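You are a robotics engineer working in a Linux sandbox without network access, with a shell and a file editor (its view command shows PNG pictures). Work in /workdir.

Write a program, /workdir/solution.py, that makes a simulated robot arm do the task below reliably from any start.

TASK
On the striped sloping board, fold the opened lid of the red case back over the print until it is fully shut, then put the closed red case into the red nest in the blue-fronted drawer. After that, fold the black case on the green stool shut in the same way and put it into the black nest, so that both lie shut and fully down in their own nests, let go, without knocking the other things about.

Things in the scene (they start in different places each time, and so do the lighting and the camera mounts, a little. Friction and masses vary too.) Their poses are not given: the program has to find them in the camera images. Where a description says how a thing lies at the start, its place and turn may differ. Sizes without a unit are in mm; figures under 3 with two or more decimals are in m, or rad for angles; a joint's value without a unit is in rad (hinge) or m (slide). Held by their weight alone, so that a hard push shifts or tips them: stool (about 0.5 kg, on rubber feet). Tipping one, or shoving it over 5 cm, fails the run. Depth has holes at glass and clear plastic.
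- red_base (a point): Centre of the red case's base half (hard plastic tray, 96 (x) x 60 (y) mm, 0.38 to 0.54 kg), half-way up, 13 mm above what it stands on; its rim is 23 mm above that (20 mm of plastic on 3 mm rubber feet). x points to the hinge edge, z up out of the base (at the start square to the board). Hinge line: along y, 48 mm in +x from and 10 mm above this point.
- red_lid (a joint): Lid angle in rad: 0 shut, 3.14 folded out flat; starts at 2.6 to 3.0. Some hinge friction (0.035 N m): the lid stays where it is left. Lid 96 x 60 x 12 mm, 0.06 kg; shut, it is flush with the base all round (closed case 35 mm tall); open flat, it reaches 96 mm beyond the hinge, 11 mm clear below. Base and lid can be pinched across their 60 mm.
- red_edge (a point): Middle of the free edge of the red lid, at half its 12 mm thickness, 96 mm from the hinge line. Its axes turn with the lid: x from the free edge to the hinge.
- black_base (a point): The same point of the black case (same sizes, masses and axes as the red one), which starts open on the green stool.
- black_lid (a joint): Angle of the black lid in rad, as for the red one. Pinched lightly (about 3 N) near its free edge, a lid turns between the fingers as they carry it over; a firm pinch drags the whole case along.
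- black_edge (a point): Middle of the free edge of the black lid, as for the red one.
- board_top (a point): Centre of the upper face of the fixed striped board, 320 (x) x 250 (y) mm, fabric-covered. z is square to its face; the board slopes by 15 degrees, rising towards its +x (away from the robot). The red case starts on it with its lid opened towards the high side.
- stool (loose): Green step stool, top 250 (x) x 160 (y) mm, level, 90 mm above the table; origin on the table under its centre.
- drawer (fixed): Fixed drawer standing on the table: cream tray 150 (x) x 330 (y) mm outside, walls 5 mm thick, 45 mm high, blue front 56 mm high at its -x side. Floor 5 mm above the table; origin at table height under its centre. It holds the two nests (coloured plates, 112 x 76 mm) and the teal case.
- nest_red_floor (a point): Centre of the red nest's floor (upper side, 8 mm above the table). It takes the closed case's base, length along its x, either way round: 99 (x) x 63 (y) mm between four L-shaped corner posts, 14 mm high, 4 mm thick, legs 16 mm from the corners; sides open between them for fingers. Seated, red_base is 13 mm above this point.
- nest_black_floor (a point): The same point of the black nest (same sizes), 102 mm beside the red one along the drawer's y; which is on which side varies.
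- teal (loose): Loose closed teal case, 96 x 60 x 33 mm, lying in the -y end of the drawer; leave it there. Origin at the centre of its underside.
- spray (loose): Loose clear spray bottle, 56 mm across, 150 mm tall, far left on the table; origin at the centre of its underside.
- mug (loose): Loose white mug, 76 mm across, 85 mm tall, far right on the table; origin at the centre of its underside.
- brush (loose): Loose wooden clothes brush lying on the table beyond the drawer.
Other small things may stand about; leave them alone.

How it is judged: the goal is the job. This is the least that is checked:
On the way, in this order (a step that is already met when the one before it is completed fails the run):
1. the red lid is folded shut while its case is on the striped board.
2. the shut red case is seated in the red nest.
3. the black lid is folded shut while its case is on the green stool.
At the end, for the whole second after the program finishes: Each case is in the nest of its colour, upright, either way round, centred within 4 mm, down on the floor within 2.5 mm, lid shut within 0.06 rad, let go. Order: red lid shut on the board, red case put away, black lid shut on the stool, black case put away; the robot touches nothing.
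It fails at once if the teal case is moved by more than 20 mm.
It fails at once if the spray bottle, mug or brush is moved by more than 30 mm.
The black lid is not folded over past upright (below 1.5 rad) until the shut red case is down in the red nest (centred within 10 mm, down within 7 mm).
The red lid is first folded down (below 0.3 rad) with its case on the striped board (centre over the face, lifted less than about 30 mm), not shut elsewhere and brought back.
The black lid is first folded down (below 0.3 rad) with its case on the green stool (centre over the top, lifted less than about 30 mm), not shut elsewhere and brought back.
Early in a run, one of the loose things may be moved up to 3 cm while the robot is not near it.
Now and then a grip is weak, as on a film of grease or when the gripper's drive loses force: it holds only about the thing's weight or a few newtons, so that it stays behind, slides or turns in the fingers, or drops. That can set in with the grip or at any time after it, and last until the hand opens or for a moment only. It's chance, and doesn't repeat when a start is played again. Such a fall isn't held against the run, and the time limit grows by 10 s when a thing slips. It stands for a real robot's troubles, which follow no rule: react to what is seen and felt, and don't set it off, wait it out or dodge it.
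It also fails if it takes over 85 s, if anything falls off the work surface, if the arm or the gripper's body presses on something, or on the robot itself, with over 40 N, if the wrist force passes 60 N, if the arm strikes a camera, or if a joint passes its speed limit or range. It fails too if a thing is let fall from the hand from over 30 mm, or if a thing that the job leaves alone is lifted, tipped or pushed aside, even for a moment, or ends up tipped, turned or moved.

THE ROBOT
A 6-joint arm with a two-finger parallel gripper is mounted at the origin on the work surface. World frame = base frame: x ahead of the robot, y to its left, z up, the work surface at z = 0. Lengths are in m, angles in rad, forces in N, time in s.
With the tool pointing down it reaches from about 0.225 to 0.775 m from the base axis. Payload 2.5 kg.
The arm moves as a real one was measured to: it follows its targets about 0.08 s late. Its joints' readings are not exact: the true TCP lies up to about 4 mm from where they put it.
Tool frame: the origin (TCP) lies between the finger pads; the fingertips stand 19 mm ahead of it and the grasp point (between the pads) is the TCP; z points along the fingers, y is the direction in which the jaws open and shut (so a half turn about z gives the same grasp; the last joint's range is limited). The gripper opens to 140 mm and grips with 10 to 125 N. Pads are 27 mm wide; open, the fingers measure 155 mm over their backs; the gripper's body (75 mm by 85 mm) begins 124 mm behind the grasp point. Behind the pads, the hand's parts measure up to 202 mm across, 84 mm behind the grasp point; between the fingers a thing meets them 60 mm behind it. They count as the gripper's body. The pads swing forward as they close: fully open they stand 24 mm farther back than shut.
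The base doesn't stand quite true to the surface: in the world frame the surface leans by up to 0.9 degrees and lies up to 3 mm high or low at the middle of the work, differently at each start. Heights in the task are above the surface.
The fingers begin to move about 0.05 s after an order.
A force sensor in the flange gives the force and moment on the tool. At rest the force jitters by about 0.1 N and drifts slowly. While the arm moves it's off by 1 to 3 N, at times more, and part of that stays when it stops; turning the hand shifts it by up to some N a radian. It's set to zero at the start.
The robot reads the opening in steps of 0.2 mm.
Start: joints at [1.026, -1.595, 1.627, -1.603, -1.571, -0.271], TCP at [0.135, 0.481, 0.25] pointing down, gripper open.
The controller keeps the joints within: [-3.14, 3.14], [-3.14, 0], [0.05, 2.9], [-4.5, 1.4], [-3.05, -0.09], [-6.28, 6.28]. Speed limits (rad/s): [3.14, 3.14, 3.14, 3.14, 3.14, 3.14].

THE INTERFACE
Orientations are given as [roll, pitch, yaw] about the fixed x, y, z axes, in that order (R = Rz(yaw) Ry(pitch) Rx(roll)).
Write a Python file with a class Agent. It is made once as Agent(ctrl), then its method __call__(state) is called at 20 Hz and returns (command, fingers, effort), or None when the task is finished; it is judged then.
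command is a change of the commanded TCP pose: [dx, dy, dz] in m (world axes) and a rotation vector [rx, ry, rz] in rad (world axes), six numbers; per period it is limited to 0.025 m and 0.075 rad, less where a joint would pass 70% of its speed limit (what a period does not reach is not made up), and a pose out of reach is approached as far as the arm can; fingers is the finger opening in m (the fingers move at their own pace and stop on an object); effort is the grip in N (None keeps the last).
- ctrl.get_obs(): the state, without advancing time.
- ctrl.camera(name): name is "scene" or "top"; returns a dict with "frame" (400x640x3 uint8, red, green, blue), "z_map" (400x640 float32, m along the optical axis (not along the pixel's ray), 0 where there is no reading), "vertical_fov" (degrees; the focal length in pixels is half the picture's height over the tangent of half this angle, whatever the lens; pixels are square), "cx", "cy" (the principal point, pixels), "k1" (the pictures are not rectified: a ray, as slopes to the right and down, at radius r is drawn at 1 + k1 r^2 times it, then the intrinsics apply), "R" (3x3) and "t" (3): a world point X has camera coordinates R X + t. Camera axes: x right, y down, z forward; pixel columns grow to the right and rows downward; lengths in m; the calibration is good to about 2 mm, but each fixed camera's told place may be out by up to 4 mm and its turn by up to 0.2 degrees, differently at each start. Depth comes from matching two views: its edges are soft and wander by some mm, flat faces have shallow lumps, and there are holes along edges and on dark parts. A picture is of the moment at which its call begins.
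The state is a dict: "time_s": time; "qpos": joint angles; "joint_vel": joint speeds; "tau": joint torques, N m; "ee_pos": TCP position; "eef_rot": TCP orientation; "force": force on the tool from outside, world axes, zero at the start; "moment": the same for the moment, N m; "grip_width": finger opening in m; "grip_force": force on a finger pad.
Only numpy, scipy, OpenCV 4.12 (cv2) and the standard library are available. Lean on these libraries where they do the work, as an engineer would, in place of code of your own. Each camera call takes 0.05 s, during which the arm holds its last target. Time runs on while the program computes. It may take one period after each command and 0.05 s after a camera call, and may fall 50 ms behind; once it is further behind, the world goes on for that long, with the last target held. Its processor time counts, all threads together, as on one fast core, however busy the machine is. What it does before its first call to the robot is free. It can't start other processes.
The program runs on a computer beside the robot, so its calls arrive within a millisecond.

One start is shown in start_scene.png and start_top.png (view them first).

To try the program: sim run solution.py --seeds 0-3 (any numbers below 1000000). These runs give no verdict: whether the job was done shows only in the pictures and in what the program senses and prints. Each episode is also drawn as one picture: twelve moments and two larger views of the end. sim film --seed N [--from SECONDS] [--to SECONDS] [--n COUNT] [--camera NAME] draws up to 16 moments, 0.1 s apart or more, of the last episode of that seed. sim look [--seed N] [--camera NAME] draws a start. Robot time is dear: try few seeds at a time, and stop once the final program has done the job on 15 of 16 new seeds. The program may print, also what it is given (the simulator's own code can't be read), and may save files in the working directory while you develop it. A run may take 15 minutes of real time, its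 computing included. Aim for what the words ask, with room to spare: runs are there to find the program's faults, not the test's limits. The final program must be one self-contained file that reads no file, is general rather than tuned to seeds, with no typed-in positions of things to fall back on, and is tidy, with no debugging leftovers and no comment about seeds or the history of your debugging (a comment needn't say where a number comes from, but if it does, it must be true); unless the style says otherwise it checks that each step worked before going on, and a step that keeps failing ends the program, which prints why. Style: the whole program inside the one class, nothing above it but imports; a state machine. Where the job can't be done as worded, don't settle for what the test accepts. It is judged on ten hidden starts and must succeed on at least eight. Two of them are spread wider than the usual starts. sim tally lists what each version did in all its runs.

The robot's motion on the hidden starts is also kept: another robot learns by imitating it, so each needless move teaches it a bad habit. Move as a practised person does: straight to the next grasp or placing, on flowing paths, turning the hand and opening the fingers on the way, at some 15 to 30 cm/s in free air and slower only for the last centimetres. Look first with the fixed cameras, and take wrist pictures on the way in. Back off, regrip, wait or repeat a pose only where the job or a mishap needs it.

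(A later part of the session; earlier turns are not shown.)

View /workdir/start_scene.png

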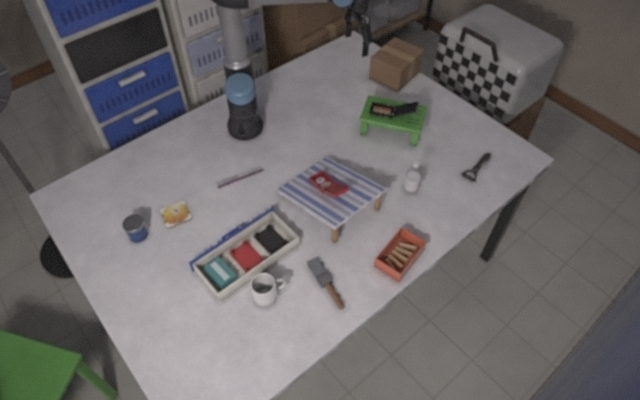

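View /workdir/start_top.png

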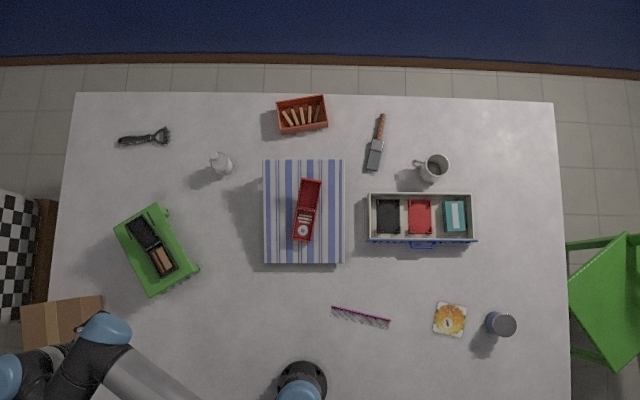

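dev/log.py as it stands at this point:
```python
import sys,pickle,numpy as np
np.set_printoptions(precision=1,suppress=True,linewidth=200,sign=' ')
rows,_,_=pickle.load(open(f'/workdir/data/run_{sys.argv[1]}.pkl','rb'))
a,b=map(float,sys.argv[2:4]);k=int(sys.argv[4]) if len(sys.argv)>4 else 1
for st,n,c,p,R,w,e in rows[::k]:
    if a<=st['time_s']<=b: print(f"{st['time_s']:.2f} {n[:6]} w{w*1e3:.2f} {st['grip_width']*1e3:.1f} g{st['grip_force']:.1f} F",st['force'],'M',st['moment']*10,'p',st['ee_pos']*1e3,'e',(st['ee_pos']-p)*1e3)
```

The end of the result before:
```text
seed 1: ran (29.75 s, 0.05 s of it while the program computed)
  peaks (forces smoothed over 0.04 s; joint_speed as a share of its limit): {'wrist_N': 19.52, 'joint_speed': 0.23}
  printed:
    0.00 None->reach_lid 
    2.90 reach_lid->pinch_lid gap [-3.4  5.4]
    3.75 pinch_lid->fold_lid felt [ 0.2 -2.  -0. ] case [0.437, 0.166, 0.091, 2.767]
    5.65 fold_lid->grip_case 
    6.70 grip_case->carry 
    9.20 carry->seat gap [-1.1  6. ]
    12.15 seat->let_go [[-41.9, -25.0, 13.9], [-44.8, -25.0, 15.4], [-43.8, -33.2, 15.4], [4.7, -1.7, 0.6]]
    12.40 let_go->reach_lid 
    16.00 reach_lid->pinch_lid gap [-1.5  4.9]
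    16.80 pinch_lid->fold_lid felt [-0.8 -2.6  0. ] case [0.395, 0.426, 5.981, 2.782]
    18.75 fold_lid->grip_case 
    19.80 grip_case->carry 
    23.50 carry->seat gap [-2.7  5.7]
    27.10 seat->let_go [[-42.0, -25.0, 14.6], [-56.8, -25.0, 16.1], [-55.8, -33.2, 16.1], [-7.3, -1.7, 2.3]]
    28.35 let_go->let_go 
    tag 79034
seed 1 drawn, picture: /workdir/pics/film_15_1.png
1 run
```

View /workdir/pics/film_15_1.png

```bash
cd /workdir; python3 dev/log.py 79034 2.9 7.2; python3 dev/log.py 79034 9 12.6
```

```bash
cd /workdir; python3 dev/log.py 79034 16.6 20.2; python3 dev/log.py 79034 23.4 27.5
```

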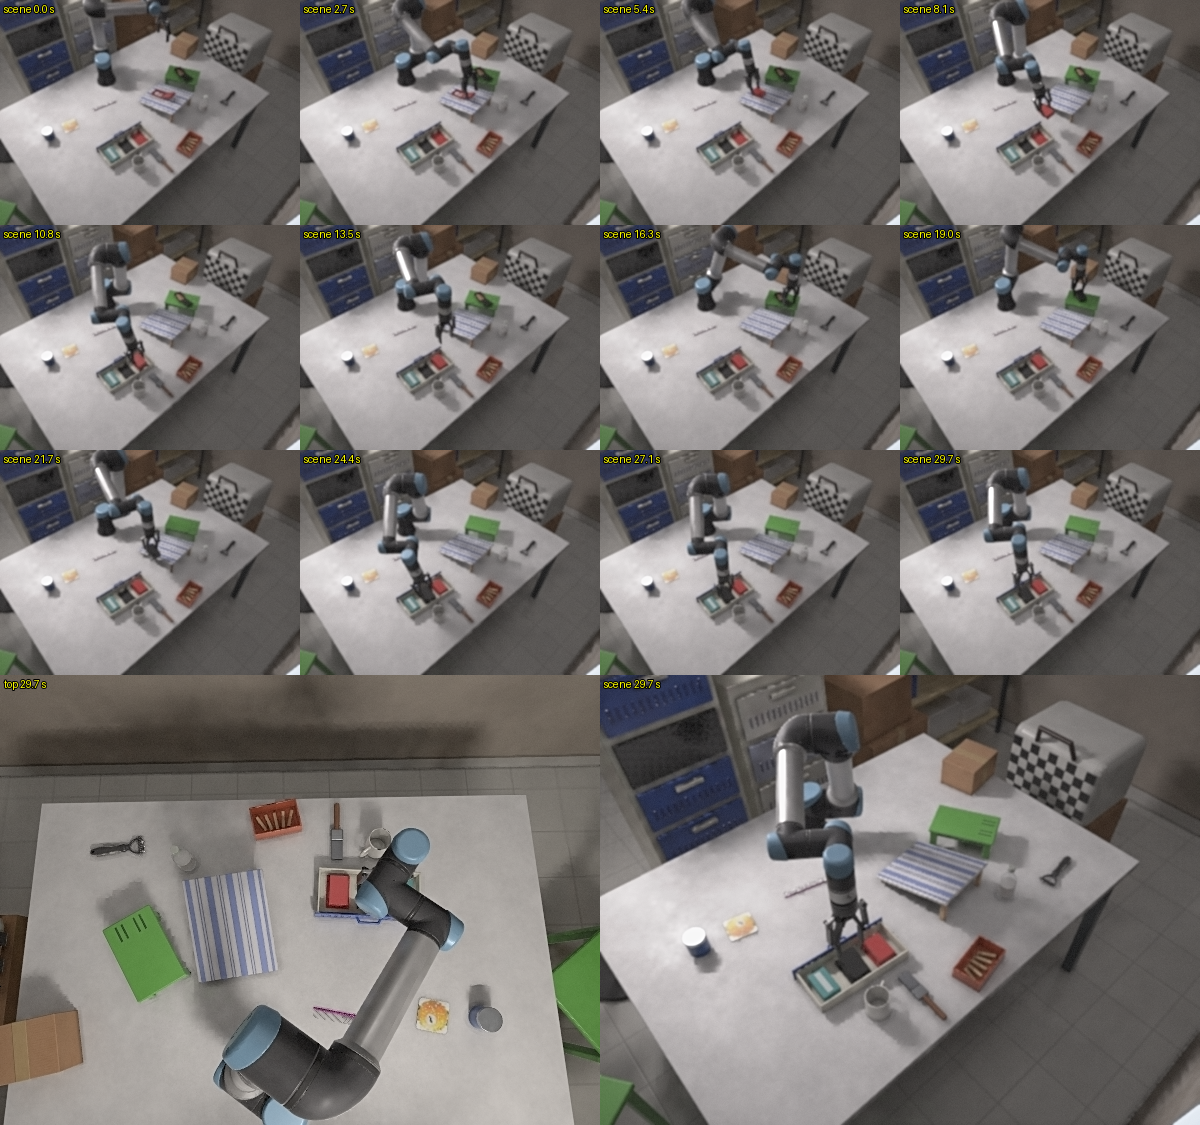

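```text
2.90 pinch_ w76.00 75.9 g0.0 F [-7.6  0.1 -1.2] M [-0.9  4.9 -0.2] p [ 548.9  169.   141.8] e [-0.5 -0.1  1.5]
2.95 pinch_ w76.00 75.9 g0.0 F [-7.7 -0.1 -1.3] M [-0.8  5.  -0.3] p [ 549.1  169.1  140.7] e [-0.2 -0.   0.4]
3.00 pinch_ w76.00 75.9 g0.0 F [-7.9 -0.1 -0.8] M [-0.9  5.  -0.3] p [ 549.2  169.1  140.3] e [-0.1 -0.  -0. ]
3.05 pinch_ w74.50 75.9 g0.0 F [-7.4 -0.2 -0.7] M [-0.8  5.  -0.2] p [ 549.3  169.1  140.2] e [-0.  -0.  -0.1]
3.10 pinch_ w73.00 75.9 g0.0 F [-7.8  0.  -0.5] M [-0.9  5.  -0.3] p [ 549.4  169.1  140.3] e [-0. -0. -0.]
3.15 pinch_ w71.50 74.5 g0.0 F [-7.4 -0.  -0.6] M [-0.8  5.  -0.2] p [ 549.4  169.1  140.3] e [-0.  0. -0.]
3.20 pinch_ w70.00 73.1 g0.0 F [-7.3  0.2 -0.7] M [-0.8  5.  -0.2] p [ 549.4  169.1  140.3] e [-0.  0. -0.]
3.25 pinch_ w68.50 71.5 g0.0 F [-7.2  0.  -0.8] M [-0.9  5.  -0.2] p [ 549.4  169.1  140.3] e [-0.  0. -0.]
3.30 pinch_ w67.00 70.2 g0.0 F [-7.8 -0.4 -0.6] M [-0.8  4.9 -0.2] p [ 549.4  169.1  140.3] e [-0.  0. -0.]
3.35 pinch_ w65.50 68.5 g0.0 F [-7.5 -0.4 -0.5] M [-0.7  5.  -0.3] p [ 549.4  169.1  140.3] e [-0.  0. -0.]
3.40 pinch_ w64.00 67.2 g0.0 F [-7.5  0.  -0.3] M [-0.8  5.  -0.3] p [ 549.4  169.1  140.3] e [-0.  0. -0.]
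3.45 pinch_ w64.00 65.5 g0.6 F [-7.3 -0.9 -0.5] M [-4.9  4.1 -1.1] p [ 549.4  169.   140.4] e [ 0.1 -0.1  0. ]
3.50 pinch_ w64.00 64.2 g0.7 F [-6.9 -1.  -0.6] M [-5.2  3.2 -1.1] p [ 549.5  169.   140.4] e [ 0.1 -0.2  0.1]
3.55 pinch_ w60.10 63.9 g0.6 F [-6.6 -0.9 -0.4] M [-5.   3.3 -1. ] p [ 549.5  168.9  140.4] e [-0.1  1.8  0.1]
3.60 pinch_ w60.10 63.9 g0.2 F [-7.   0.3 -1. ] M [-1.5  4.1 -0.3] p [ 549.5  168.7  140.4] e [-0.1  1.6  0.1]
3.65 pinch_ w60.10 60.3 g2.2 F [-6.6  0.8 -0.8] M [ 2.2  2.5  0.6] p [ 549.6  167.8  140.4] e [ 0.   0.7  0.1]
3.70 pinch_ w60.10 60.3 g2.9 F [-7.1  1.4 -0.8] M [ 4.3  4.   0.4] p [ 549.6  167.4  140.4] e [ 0.1  0.3  0.1]
3.75 fold_l w60.12 60.3 g2.9 F [-6.7  1.9 -0.9] M [ 4.9  4.   0.4] p [ 549.6  167.4  140.4] e [ 0.5  0.3 -0.7]
3.80 fold_l w60.14 60.3 g2.8 F [-5.9  1.8 -1.6] M [ 4.2  2.1 -0.1] p [ 549.6  167.3  140.4] e [ 1.6  0.4 -2.4]
3.85 fold_l w60.16 60.3 g2.7 F [-5.4  1.5 -2.3] M [ 3.1  0.8 -0. ] p [ 549.2  167.2  141. ] e [ 3.3  0.6 -4.9]
3.90 fold_l w60.17 60.3 g2.5 F [-6.1 -0.  -2.7] M [-0.8  1.2 -0. ] p [ 548.2  167.   142.3] e [ 5.5  0.7 -7.7]
3.95 fold_l w60.19 60.3 g2.6 F [-5.9 -0.9 -3.9] M [-2.9  1.1  0.1] p [ 546.4  166.7  144.7] e [  8.1   0.9 -10.2]
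4.00 fold_l w60.21 60.3 g2.9 F [-5.5 -0.5 -3.7] M [-3.2  0.9  0.2] p [ 543.6  166.3  148.3] e [ 11.1   1.1 -12. ]
4.05 fold_l w60.24 60.3 g3.2 F [-5.  -0.1 -2.7] M [-3.6  0.6  0.2] p [ 539.7  165.8  152.8] e [ 13.5   1.3 -12.2]
4.10 fold_l w60.27 60.3 g3.4 F [-5.7 -0.7 -3. ] M [-3.7  1.3  0.1] p [ 534.5  165.2  157.9] e [ 15.1   1.5 -11.3]
4.15 fold_l w60.31 60.3 g3.4 F [-5.2 -1.2 -1.4] M [-3.8  1.   0.2] p [ 528.6  164.6  162.9] e [16.4  1.6 -9.7]
4.20 fold_l w60.34 60.3 g3.2 F [-5.5 -1.8 -1.3] M [-3.8 -0.1 -0.3] p [ 522.2  163.9  167.4] e [17.4  1.6 -7.9]
4.25 fold_l w60.36 60.3 g2.8 F [-5.1 -1.9 -0.7] M [-3.8 -1.9 -0.3] p [ 515.3  163.1  171.3] e [18.2  1.7 -6. ]
4.30 fold_l w60.37 60.3 g2.4 F [-4.2 -1.2  0.5] M [-4.6 -3.2 -0.6] p [ 508.1  162.4  174.4] e [18.8  1.7 -4.1]
4.35 fold_l w60.37 60.5 g2.1 F [-4.8 -1.7  1.5] M [-6.3 -3.7 -1.1] p [ 500.6  161.5  176.8] e [19.2  1.6 -2.1]
4.40 fold_l w60.37 60.5 g2.0 F [-5.1 -2.1  2.8] M [-7.9 -3.6 -1.6] p [ 492.9  160.7  178.4] e [19.4  1.6 -0.1]
4.45 fold_l w60.37 60.5 g2.0 F [-5.4 -3.1  2.7] M [-9.2 -3.5 -2.1] p [ 485.   159.9  179.2] e [ 19.4   1.5   1.8]
4.50 fold_l w60.37 60.5 g2.1 F [-5.  -2.7  3.7] M [-10.5  -3.1  -2.5] p [ 477.2  159.1  179.1] e [ 19.2   1.4   3.8]
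4.55 fold_l w60.38 60.5 g2.2 F [-4.5 -2.7  4. ] M [-11.6  -2.4  -2.7] p [ 469.3  158.3  178.3] e [ 18.9   1.3   5.7]
4.60 fold_l w60.39 60.5 g2.3 F [-5.6 -4.1  4.7] M [-12.8  -1.6  -3.3] p [ 461.6  157.6  176.7] e [ 18.3   1.1   7.5]
4.65 fold_l w60.40 60.5 g2.5 F [-5.9 -4.9  4.6] M [-13.9  -0.4  -3.6] p [ 454.1  156.9  174.3] e [ 17.5   1.    9.2]
4.70 fold_l w60.41 60.5 g2.6 F [-6.8 -5.2  3.7] M [-15.    0.9  -3.9] p [ 446.8  156.2  171.1] e [ 16.6   0.9  10.8]
4.75 fold_l w60.43 60.5 g2.7 F [-7.2 -4.1  5.1] M [-15.4   2.6  -4.2] p [ 439.9  155.6  167.2] e [ 15.5   0.7  12.4]
4.80 fold_l w60.45 60.5 g2.7 F [-7.9 -4.3  4.6] M [-15.8   4.4  -4.3] p [ 433.3  155.   162.6] e [ 14.2   0.6  13.7]
4.85 fold_l w60.46 60.5 g2.7 F [-8.  -4.8  4.2] M [-16.2   6.   -4.5] p [ 427.2  154.5  157.4] e [ 12.8   0.4  14.9]
4.90 fold_l w60.48 60.5 g2.7 F [-9.4 -4.4  3.2] M [-16.1   7.3  -4.5] p [ 421.7  154.1  151.6] e [ 11.3   0.2  16. ]
4.95 fold_l w60.50 60.5 g2.7 F [-9.6 -5.7  2.1] M [-16.2   8.3  -4.7] p [ 416.7  153.8  145.3] e [  9.6   0.1  16.9]
5.00 fold_l w60.52 60.5 g2.7 F [-10.1  -5.4   2.6] M [-15.9   8.6  -4.6] p [ 412.4  153.5  138.5] e [ 7.9 -0.1 17.7]
5.05 fold_l w60.53 60.5 g2.6 F [-10.1  -4.5   1.2] M [-15.4   8.7  -4.5] p [ 408.8  153.3  131.3] e [ 6.1 -0.3 18.3]
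5.10 fold_l w60.49 60.5 g2.3 F [-8.3 -3.4  0.6] M [-14.4   8.2  -4.2] p [ 405.9  153.2  123.9] e [ 4.2 -0.4 18.1]
5.15 fold_l w60.44 60.5 g1.9 F [-8.  -3.9  0.5] M [-12.8   7.1  -3.7] p [ 403.8  153.2  116.2] e [ 2.4 -0.5 17. ]
5.20 fold_l w60.38 60.5 g1.7 F [-7.6 -3.3 -0.6] M [-11.9   5.5  -3.5] p [ 402.4  153.2  108.8] e [ 0.8 -0.6 15.2]
5.25 fold_l w60.33 60.5 g1.8 F [-7.5 -3.  -2. ] M [-12.1   5.   -3.6] p [ 401.7  153.3  102. ] e [-0.2 -0.7 13.2]
5.30 fold_l w60.27 60.5 g1.7 F [-7.6 -4.  -0.6] M [-11.5   4.6  -3.4] p [ 401.6  153.3   96. ] e [-1.  -0.7 11. ]
5.35 fold_l w60.26 60.5 g3.9 F [-8.2 -4.9  1.5] M [-14.1   3.9  -4. ] p [ 401.9  153.4   90.9] e [-1.4 -0.7  8.9]
5.40 fold_l w60.23 60.3 g2.6 F [-8.3 -5.2  3.3] M [-15.4   4.3  -4.6] p [ 402.4  153.5   86.8] e [-1.3 -0.8  6.8]
5.45 fold_l w60.20 60.3 g2.8 F [-8.5 -5.   3.8] M [-15.3   4.7  -4.8] p [ 403.2  153.6   83.6] e [-0.9 -0.7  4.7]
5.50 fold_l w60.18 60.3 g3.1 F [-8.6 -5.1  4.5] M [-15.4   4.9  -4.8] p [ 403.8  153.7   81.3] e [-0.4 -0.6  3.1]
5.55 fold_l w60.18 60.3 g3.4 F [-8.5 -4.6  5.4] M [-15.6   5.2  -4.9] p [ 404.2  153.7   79.8] e [-0.  -0.6  1.6]
5.60 fold_l w60.18 60.3 g3.6 F [-9.6 -4.4  5.6] M [-15.8   5.6  -5. ] p [ 404.4  153.8   79. ] e [ 0.2 -0.6  0.7]
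5.65 grip_c w70.00 60.3 g3.7 F [-9.8 -4.7  5.7] M [-15.9   6.2  -5.1] p [ 404.5  153.8   78.7] e [ 0.3 -0.5  0.5]
5.70 grip_c w70.00 60.3 g3.7 F [-10.1  -4.6   6. ] M [-15.7   7.4  -5. ] p [ 404.6  153.8   78.7] e [ 0.4 -0.5  0.4]
5.75 grip_c w70.00 68.8 g0.0 F [-7.4  0.4 -0.9] M [-0.7  5.3 -0.3] p [ 404.3  154.2   78.4] e [ 0.1 -0.1  0.1]
5.80 grip_c w70.00 69.9 g0.0 F [-7.3 -0.3 -0.6] M [-0.9  5.1 -0.3] p [ 404.2  154.3   78.3] e [-0.7 -0.1 -0.1]
5.85 grip_c w70.00 69.9 g0.0 F [-7.6 -0.3 -0.8] M [-0.9  5.3 -0.3] p [ 404.3  154.3   78.3] e [-2.7 -0.3 -0.7]
5.90 grip_c w70.00 69.9 g0.0 F [-8.2 -0.  -1. ] M [-0.8  5.9 -0.2] p [ 404.8  154.4   78.3] e [-5.6 -0.5 -1.5]
5.95 grip_c w70.00 69.9 g0.0 F [-8.8  0.1 -1.5] M [-0.9  6.2 -0.2] p [ 406.4  154.5   78.8] e [-8.9 -0.8 -2.3]
6.00 grip_c w70.00 69.9 g0.0 F [-9.4 -1.1 -0.8] M [-0.8  6.2 -0.3] p [ 409.3  154.8   79.6] e [-11.2  -1.   -2.8]
6.05 grip_c w70.00 69.9 g0.0 F [-7.1 -0.7 -0.5] M [-0.8  5.7 -0.3] p [ 413.6  155.2   80.7] e [-11.4  -1.   -2.8]
6.10 grip_c w70.00 69.9 g0.0 F [-7.4  0.4 -1.1] M [-0.8  4.9 -0.3] p [ 418.4  155.6   81.9] e [-10.2  -0.9  -2.5]
6.15 grip_c w70.00 69.9 g0.0 F [-7.   0.3 -1.1] M [-0.7  4.3 -0.2] p [ 423.1  156.    83.1] e [-8.4 -0.8 -2.1]
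6.20 grip_c w70.00 69.9 g0.0 F [-7.6  0.7 -0.7] M [-0.7  4.3 -0.2] p [ 427.   156.4   84. ] e [-6.5 -0.6 -1.6]
6.25 grip_c w70.00 69.9 g0.0 F [-7.1  0.7 -0.4] M [-0.6  4.4 -0.3] p [ 430.2  156.7   84.8] e [-4.5 -0.4 -1.1]
6.30 grip_c w70.00 69.9 g0.0 F [-7.1  0.1 -1.5] M [-0.7  4.5 -0.2] p [ 432.5  156.9   85.4] e [-2.6 -0.3 -0.7]
6.35 grip_c w45.00 69.9 g0.0 F [-7.5 -0.3 -1.6] M [-0.8  4.5 -0.3] p [ 434.1  157.    85.8] e [-1.  -0.1 -0.3]
6.40 grip_c w45.00 69.9 g0.0 F [-7.6  0.  -0.7] M [-0.8  4.5 -0.2] p [ 434.8  157.1   86. ] e [-0.3 -0.  -0. ]
6.45 grip_c w45.00 60.3 g8.5 F [-12.8 -22.4  10.9] M [-67.1  10.3 -19.3] p [ 435.1  156.8   86.1] e [ 0.  -0.3  0. ]
6.50 grip_c w45.00 57.7 g58.0 F [-18.4  -7.8  13.6] M [-24.8  28.   -7.3] p [ 435.3  156.4   86.5] e [ 0.2 -0.7  0.4]
6.55 grip_c w45.00 57.7 g58.1 F [-17.1  -7.4  12.3] M [-23.8  25.3  -7.1] p [ 435.3  156.4   86.5] e [ 0.2 -0.7  0.4]
6.60 grip_c w45.00 57.7 g58.1 F [-16.8  -7.2  12. ] M [-23.6  24.9  -7.1] p [ 435.3  156.4   86.5] e [ 0.2 -0.7  0.4]
6.65 grip_c w45.00 57.7 g58.2 F [-17.   -7.1  11.9] M [-23.4  24.9  -7. ] p [ 435.3  156.4   86.5] e [ 0.2 -0.7  0.4]
6.70 carry w45.00 57.7 g58.2 F [-16.8  -7.3  11.9] M [-23.3  24.7  -6.9] p [ 435.3  156.4   86.5] e [ 0.5 -0.7 -0.9]
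6.75 carry w45.00 57.7 g59.2 F [-11.1  -6.3   4. ] M [-21.5  13.2  -7. ] p [ 435.2  156.4   86.6] e [ 0.8 -0.6 -2.4]
6.80 carry w45.00 57.5 g60.5 F [-7.1  0.6 -8.2] M [-0.6 10.2  0. ] p [ 434.7  156.8   86.9] e [ 1.1 -0.1 -5.6]
6.85 carry w45.00 57.5 g60.5 F [-6.9  0.6 -8.5] M [-1.5 10.  -0. ] p [ 433.9  156.9   88. ] e [ 1.6  0.3 -9.4]
6.90 carry w45.00 57.5 g60.5 F [-6.7 -0.1 -8.6] M [-1.6  9.8 -0.2] p [ 433.1  156.8   90.7] e [  2.2   0.7 -13.1]
6.95 carry w45.00 57.5 g60.5 F [-7.7  0.5 -7.5] M [-1.6  9.6 -0.2] p [ 432.   156.6   94.9] e [  2.5   1.7 -16.6]
7.00 carry w45.00 57.5 g60.5 F [-6.9  0.1 -7.8] M [-0.8 10.1 -0. ] p [ 430.7  156.2  100.7] e [  2.1   3.9 -19.8]
7.05 carry w45.00 57.5 g60.5 F [-6.4  0.6 -8.7] M [-0.1 10.6  0.2] p [ 429.4  155.2  107.9] e [  0.4   8.  -22.2]
7.10 carry w45.00 57.5 g60.5 F [-8.7  2.  -7. ] M [  1.5  11.4   0.7] p [ 428.5  152.9  116.3] e [ -3.3  14.3 -22.1]
7.15 carry w45.00 57.5 g60.6 F [-8.9  4.1 -6.2] M [  3.2  12.3   1.1] p [ 428.8  148.7  125.5] e [ -8.3  21.1 -18.1]
7.20 carry w45.00 57.5 g60.6 F [-9.9  2.5 -5.2] M [  3.1  11.9   0.9] p [ 431.   141.6  134.2] e [-12.4  25.5 -11.3]
9.00 carry w45.00 57.5 g60.8 F [-7.4 -0.4 -7.5] M [-6.6  4.8 -0.3] p [ 611.5 -170.4   65.8] e [-0.3  0.2  9.3]
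9.05 carry w45.00 57.5 g60.8 F [-6.4 -0.1 -7.4] M [-6.6  4.8 -0.3] p [ 611.4 -170.4   61.1] e [-0.4  0.2  7.3]
9.10 carry w45.00 57.5 g60.8 F [-7.4 -0.7 -7.3] M [-6.7  4.8 -0.4] p [ 611.3 -170.4   57.3] e [-0.4  0.2  4.9]
9.15 carry w45.00 57.5 g60.8 F [-7.  -0.4 -6.6] M [-6.7  4.8 -0.4] p [ 611.2 -170.4   54.4] e [-0.5  0.2  3.2]
9.20 seat w45.00 57.5 g60.7 F [-7.   0.1 -6.3] M [-6.4  4.9 -0.2] p [ 611.2 -170.5   52.5] e [-0.5  0.2  1.9]
9.25 seat w45.00 57.5 g60.7 F [-6.8  0.3 -6.7] M [-6.5  4.7 -0.3] p [ 611.2 -170.5   51.1] e [-0.5  0.2  1.1]
9.30 seat w45.00 57.5 g60.7 F [-7.2  0.6 -6.6] M [-6.4  4.8 -0.3] p [ 611.2 -170.5   50.2] e [-0.5  0.2  0.8]
9.35 seat w45.00 57.5 g60.7 F [-7.5  0.1 -6.4] M [-6.3  4.6 -0.3] p [ 611.2 -170.5   49.6] e [-0.4  0.2  0.8]
9.40 seat w45.00 57.5 g60.7 F [-7.6  0.3 -6.8] M [-6.3  4.5 -0.2] p [ 611.2 -170.5   49. ] e [-0.4  0.2  0.8]
9.45 seat w45.00 57.5 g60.7 F [-7.5 -0.  -6.4] M [-6.4  4.6 -0.3] p [ 611.3 -170.5   48.4] e [-0.4  0.1  0.8]
9.50 seat w45.00 57.5 g60.7 F [-7.2 -0.  -6.6] M [-6.2  4.6 -0.3] p [ 611.2 -170.5   47.8] e [-0.4  0.1  0.9]
9.55 seat w45.00 57.5 g60.7 F [-7.1  0.4 -6.3] M [-6.4  4.6 -0.3] p [ 611.2 -170.5   47.2] e [-0.4  0.1  0.9]
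9.60 seat w45.00 57.5 g60.8 F [-7.2  0.4 -5.8] M [-5.8  4.7 -0.1] p [ 611.2 -170.5   46.6] e [-0.4  0.1  0.9]
9.65 seat w45.00 57.5 g61.0 F [-7.2  0.4 -3.4] M [-2.1  5.  -0.2] p [ 611.3 -170.5   46.1] e [-0.4  0.2 -1.5]
9.70 seat w45.00 57.5 g61.1 F [-7.   0.6 -3.1] M [-1.7  4.8 -0.3] p [ 611.3 -170.4   45.9] e [-0.3  0.2 -1.7]
9.75 seat w45.00 57.5 g60.8 F [-7.5  0.1 -5.4] M [-6.1  4.8 -0.1] p [ 611.2 -170.4   46.4] e [-0.4  0.2 -1.2]
9.80 seat w45.00 57.5 g60.8 F [-7.9 -0.3 -5.6] M [-6.3  4.4 -0.4] p [ 611.3 -170.5   46.9] e [ 0.4  0.1 -0.7]
9.85 seat w45.00 57.5 g60.8 F [-7.5 -0.1 -6. ] M [-6.4  3.7 -0.4] p [ 611.2 -170.6   47. ] e [ 1.1  0.  -0.6]
9.90 seat w45.00 57.5 g60.8 F [-7.8 -0.1 -6.5] M [-6.4  4.4 -0.4] p [ 610.7 -170.5   47. ] e [ 1.3  0.  -0.6]
9.95 seat w45.00 57.5 g60.8 F [-7.8 -0.2 -6.8] M [-6.2  4.7 -0.3] p [ 610.  -170.5   47. ] e [ 1.4  0.  -0.6]
10.00 seat w45.00 57.5 g60.7 F [-7.4 -0.1 -7. ] M [-6.4  4.7 -0.3] p [ 609.3 -170.4   47. ] e [ 1.4  0.1 -0.6]
10.05 seat w45.00 57.5 g60.6 F [-3.3 -0.1 -6.6] M [-6.9 -8.7 -1.6] p [ 608.8 -170.4   47.1] e [-1.   0.2 -0.5]
10.10 seat w45.00 57.5 g60.6 F [-3.7 -0.3 -7.7] M [-7.3 -9.6 -1.7] p [ 608.6 -170.4   47.3] e [-1.2  0.2 -0.3]
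10.15 seat w45.00 57.5 g60.8 F [-5.9 -0.1 -6.8] M [-6.   1.  -0.6] p [ 609.  -170.3   47.2] e [-0.7  0.2 -0.4]
10.20 seat w45.00 57.5 g60.8 F [-6.5 -0.3 -6.2] M [-6.1  4.  -0.4] p [ 609.3 -170.4   47.1] e [-0.4  0.9 -0.5]
10.25 seat w45.00 57.5 g60.8 F [-6.8 -0.1 -6.6] M [-5.7  4.5 -0.3] p [ 609.3 -170.5   47.1] e [-0.3  1.5 -0.6]
10.30 seat w45.00 57.5 g60.8 F [-6.6 -0.2 -6.6] M [-5.8  4.6 -0.2] p [ 609.3 -170.9   47. ] e [-0.3  1.9 -0.6]
10.35 seat w45.00 57.5 g60.8 F [-7.1 -0.5 -6.3] M [-6.2  4.7 -0.2] p [ 609.3 -171.6   47. ] e [-0.3  2.  -0.6]
10.40 seat w45.00 57.5 g60.8 F [-6.8 -0.  -6.6] M [-6.3  4.7 -0.3] p [ 609.2 -172.3   47. ] e [-0.3  2.  -0.6]
10.45 seat w45.00 57.5 g60.8 F [-6.9  0.2 -5.9] M [-6.4  4.6 -0.2] p [ 609.2 -173.1   47. ] e [-0.3  2.  -0.6]
10.50 seat w45.00 57.5 g60.8 F [-6.7  0.3 -6.3] M [-6.3  4.6 -0.2] p [ 609.2 -173.9   47. ] e [-0.3  2.  -0.6]
10.55 seat w45.00 57.5 g60.8 F [-6.9  0.2 -6.7] M [-6.3  4.6 -0.3] p [ 609.1 -174.6   47. ] e [-0.3  1.9 -0.6]
10.60 seat w45.00 57.5 g60.8 F [-6.5  0.3 -6.8] M [-6.4  4.7 -0.2] p [ 609.1 -175.4   47. ] e [-0.3  1.9 -0.6]
10.65 seat w45.00 57.5 g60.8 F [-7.   0.2 -6.7] M [-6.3  4.7 -0.2] p [ 609.  -176.1   47. ] e [-0.3  2.  -0.6]
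10.70 seat w45.00 57.5 g60.8 F [-7.1  0.1 -6.5] M [-6.2  4.7 -0.2] p [ 609.  -176.9   47. ] e [-0.3  1.9 -0.6]
10.75 seat w45.00 57.5 g60.8 F [-6.9  0.2 -6.8] M [-6.3  4.7 -0.3] p [ 608.9 -177.6   47. ] e [-0.3  1.9 -0.6]
10.80 seat w45.00 57.5 g60.8 F [-7.2  0.2 -6.6] M [-5.6  4.6 -0.5] p [ 608.9 -178.3   47. ] e [-0.3  1.9 -0.6]
10.85 seat w45.00 57.5 g61.0 F [-6.7  4.5 -5.9] M [ 8.   3.6 -0.8] p [ 608.9 -178.8   47. ] e [-0.5 -1.  -0.6]
10.90 seat w45.00 57.5 g61.1 F [-6.1  3.9 -5.4] M [ 8.5  3.1 -1. ] p [ 609.  -178.8   47. ] e [-0.4 -1.  -0.6]
10.95 seat w45.00 57.5 g60.9 F [-6.7  0.6 -6.4] M [-5.7  4.5 -0.2] p [ 608.9 -178.2   47. ] e [-0.4 -0.4 -0.6]
11.00 seat w45.00 57.5 g61.0 F [-6.9  0.1 -6.7] M [-5.7  4.6 -0.2] p [ 608.9 -177.8   47. ] e [-0.5 -0.1 -0.4]
11.05 seat w45.00 57.5 g61.0 F [-7.1  0.1 -6.6] M [-6.4  4.9 -0.2] p [ 608.9 -177.7   47. ] e [-0.7 -0.3  0.2]
11.10 seat w45.00 57.5 g61.0 F [-7.5 -0.6 -6.5] M [-7.1  5.2 -0.2] p [ 608.9 -177.7   46.8] e [-1.  -0.7  1. ]
11.15 seat w45.00 57.5 g61.0 F [-7.3 -1.  -7. ] M [-7.   5.  -0.3] p [ 609.  -177.6   46.3] e [-1.3 -1.1  1.6]
11.20 seat w45.00 57.5 g60.9 F [-7.8 -0.8 -5.8] M [-6.3  4.4 -0.3] p [ 609.3 -177.3   45.5] e [-1.5 -1.4  2.1]
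11.25 seat w45.00 57.5 g60.9 F [-7.2 -0.4 -6. ] M [-5.3  3.9 -0.3] p [ 609.7 -176.8   44.5] e [-1.5 -1.4  2.5]
11.30 seat w45.00 57.5 g60.9 F [-7.5  0.1 -6.1] M [-4.3  3.1 -0.3] p [ 610.1 -176.2   43.3] e [-1.4 -1.3  2.6]
11.35 seat w45.00 57.5 g60.9 F [-6.5  1.  -6.1] M [-3.1  2.2 -0.2] p [ 610.5 -175.6   41.9] e [-1.3 -1.1  2.4]
11.40 seat w45.00 57.5 g60.9 F [-6.5  0.2 -6. ] M [-2.   1.4 -0.4] p [ 610.9 -175.    40.6] e [-1.1 -0.8  2.1]
11.45 seat w45.00 57.5 g60.9 F [-6.5  0.1 -5.8] M [-1.1  0.7 -0.4] p [ 611.3 -174.4   39.4] e [-0.9 -0.5  1.6]
11.50 seat w45.00 57.5 g60.9 F [-6.4  0.7 -5.7] M [-0.2 -0.  -0.4] p [ 611.6 -173.9   38.4] e [-0.6 -0.1  0.8]
11.55 seat w45.00 57.5 g60.9 F [-6.2  1.2 -5.3] M [ 0.5 -0.4 -0.3] p [ 611.9 -173.6   37.6] e [-0.4  0.3  0.6]
11.60 seat w45.00 57.5 g60.9 F [-6.7  1.4 -5.4] M [ 0.6 -0.5 -0.3] p [ 612.  -173.4   37.1] e [-0.3  0.5  0.7]
11.65 seat w45.00 57.5 g60.9 F [-6.6  0.4 -5.5] M [ 0.2 -0.1 -0.3] p [ 612.1 -173.4   36.6] e [-0.2  0.5  0.8]
11.70 seat w45.00 57.5 g60.9 F [-7.1  0.1 -5.8] M [-0.1  0.  -0.4] p [ 612.  -173.5   36. ] e [-0.3  0.4  0.8]
11.75 seat w45.00 57.5 g60.9 F [-6.7  0.6 -5.6] M [-0.3  0.  -0.2] p [ 611.9 -173.6   35.4] e [-0.3  0.3  0.8]
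11.80 seat w45.00 57.5 g60.9 F [-7.1  0.3 -5.7] M [-0.2  0.1 -0.3] p [ 611.9 -173.6   34.8] e [-0.3  0.2  0.9]
11.85 seat w45.00 57.5 g60.9 F [-7.2 -0.1 -5.1] M [-0.3  0.  -0.4] p [ 611.9 -173.7   34.2] e [-0.3  0.2  0.9]
11.90 seat w45.00 57.5 g60.9 F [-6.9  0.3 -5.2] M [-0.2  0.  -0.4] p [ 611.9 -173.7   33.7] e [-0.3  0.2  0.9]
11.95 seat w45.00 57.5 g61.0 F [-6.8 -0.1 -5.2] M [-0.3 -0.  -0.3] p [ 611.8 -173.7   33.1] e [-0.4  0.2  0.9]
12.00 seat w45.00 57.5 g62.0 F [-11.5   1.8   7.7] M [ 8.6 17.8 -0.4] p [ 611.9 -173.7   32.8] e [-0.3  0.2 -0.3]
12.05 seat w45.00 57.5 g62.2 F [-12.8   2.4   9.1] M [10.  21.2 -0.6] p [ 611.9 -173.7   32.7] e [-0.3  0.2 -0.3]
12.10 seat w45.00 57.5 g61.5 F [-9.4  1.2  0.6] M [ 4.9  9.9 -0.4] p [ 611.9 -173.7   32.9] e [-0.3  0.2 -0.2]
12.15 let_go w74.00 57.5 g61.4 F [-9.1  1.   0.1] M [ 4.3  8.5 -0.4] p [ 611.9 -173.7   32.9] e [-0.3  0.2 -0.2]
12.20 let_go w74.00 57.5 g61.4 F [-8.9  1.1  0.2] M [ 4.3  8.6 -0.4] p [ 611.9 -173.7   32.9] e [-0.3  0.2 -0.2]
12.25 let_go w74.00 67.4 g0.0 F [-6.5  0.3  0.4] M [-0.1  0.2 -0.4] p [ 612.  -173.8   32.9] e [-0.2  0.1 -0.2]
12.30 let_go w74.00 73.8 g0.0 F [-6.7  0.4  0.6] M [-0.2  0.2 -0.4] p [ 612.2 -173.9   33. ] e [-0.  0. -0.]
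12.35 let_go w74.00 74.1 g0.0 F [-6.6 -0.1  0.5] M [-0.   0.3 -0.3] p [ 612.2 -173.9   33. ] e [ 0.  0. -0.]
12.40 reach_ w74.00 74.1 g0.0 F [-6.7 -0.1  0.4] M [-0.1  0.2 -0.3] p [ 612.2 -173.9   33. ] e [-0.   0.  -1.7]
12.45 reach_ w74.00 74.1 g0.0 F [-6.7  0.  -0. ] M [-0.   0.3 -0.5] p [ 612.1 -173.8   33.2] e [-0.1  0.  -3.2]
12.50 reach_ w74.00 74.1 g0.0 F [-7.   0.6  0.5] M [-0.   0.3 -0.2] p [ 612.1 -173.8   34.1] e [-0.1  0.1 -5.6]
12.55 reach_ w74.00 74.1 g0.0 F [-6.4  0.4  0.2] M [-0.   0.2 -0.4] p [ 612.1 -173.8   35.8] e [-0.1  0.1 -9. ]
12.60 reach_ w74.00 74.1 g0.0 F [-7.   1.  -0.4] M [-0.1  0.3 -0.3] p [ 612.  -173.8   38.6] e [ -0.2   0.1 -12.8]
```

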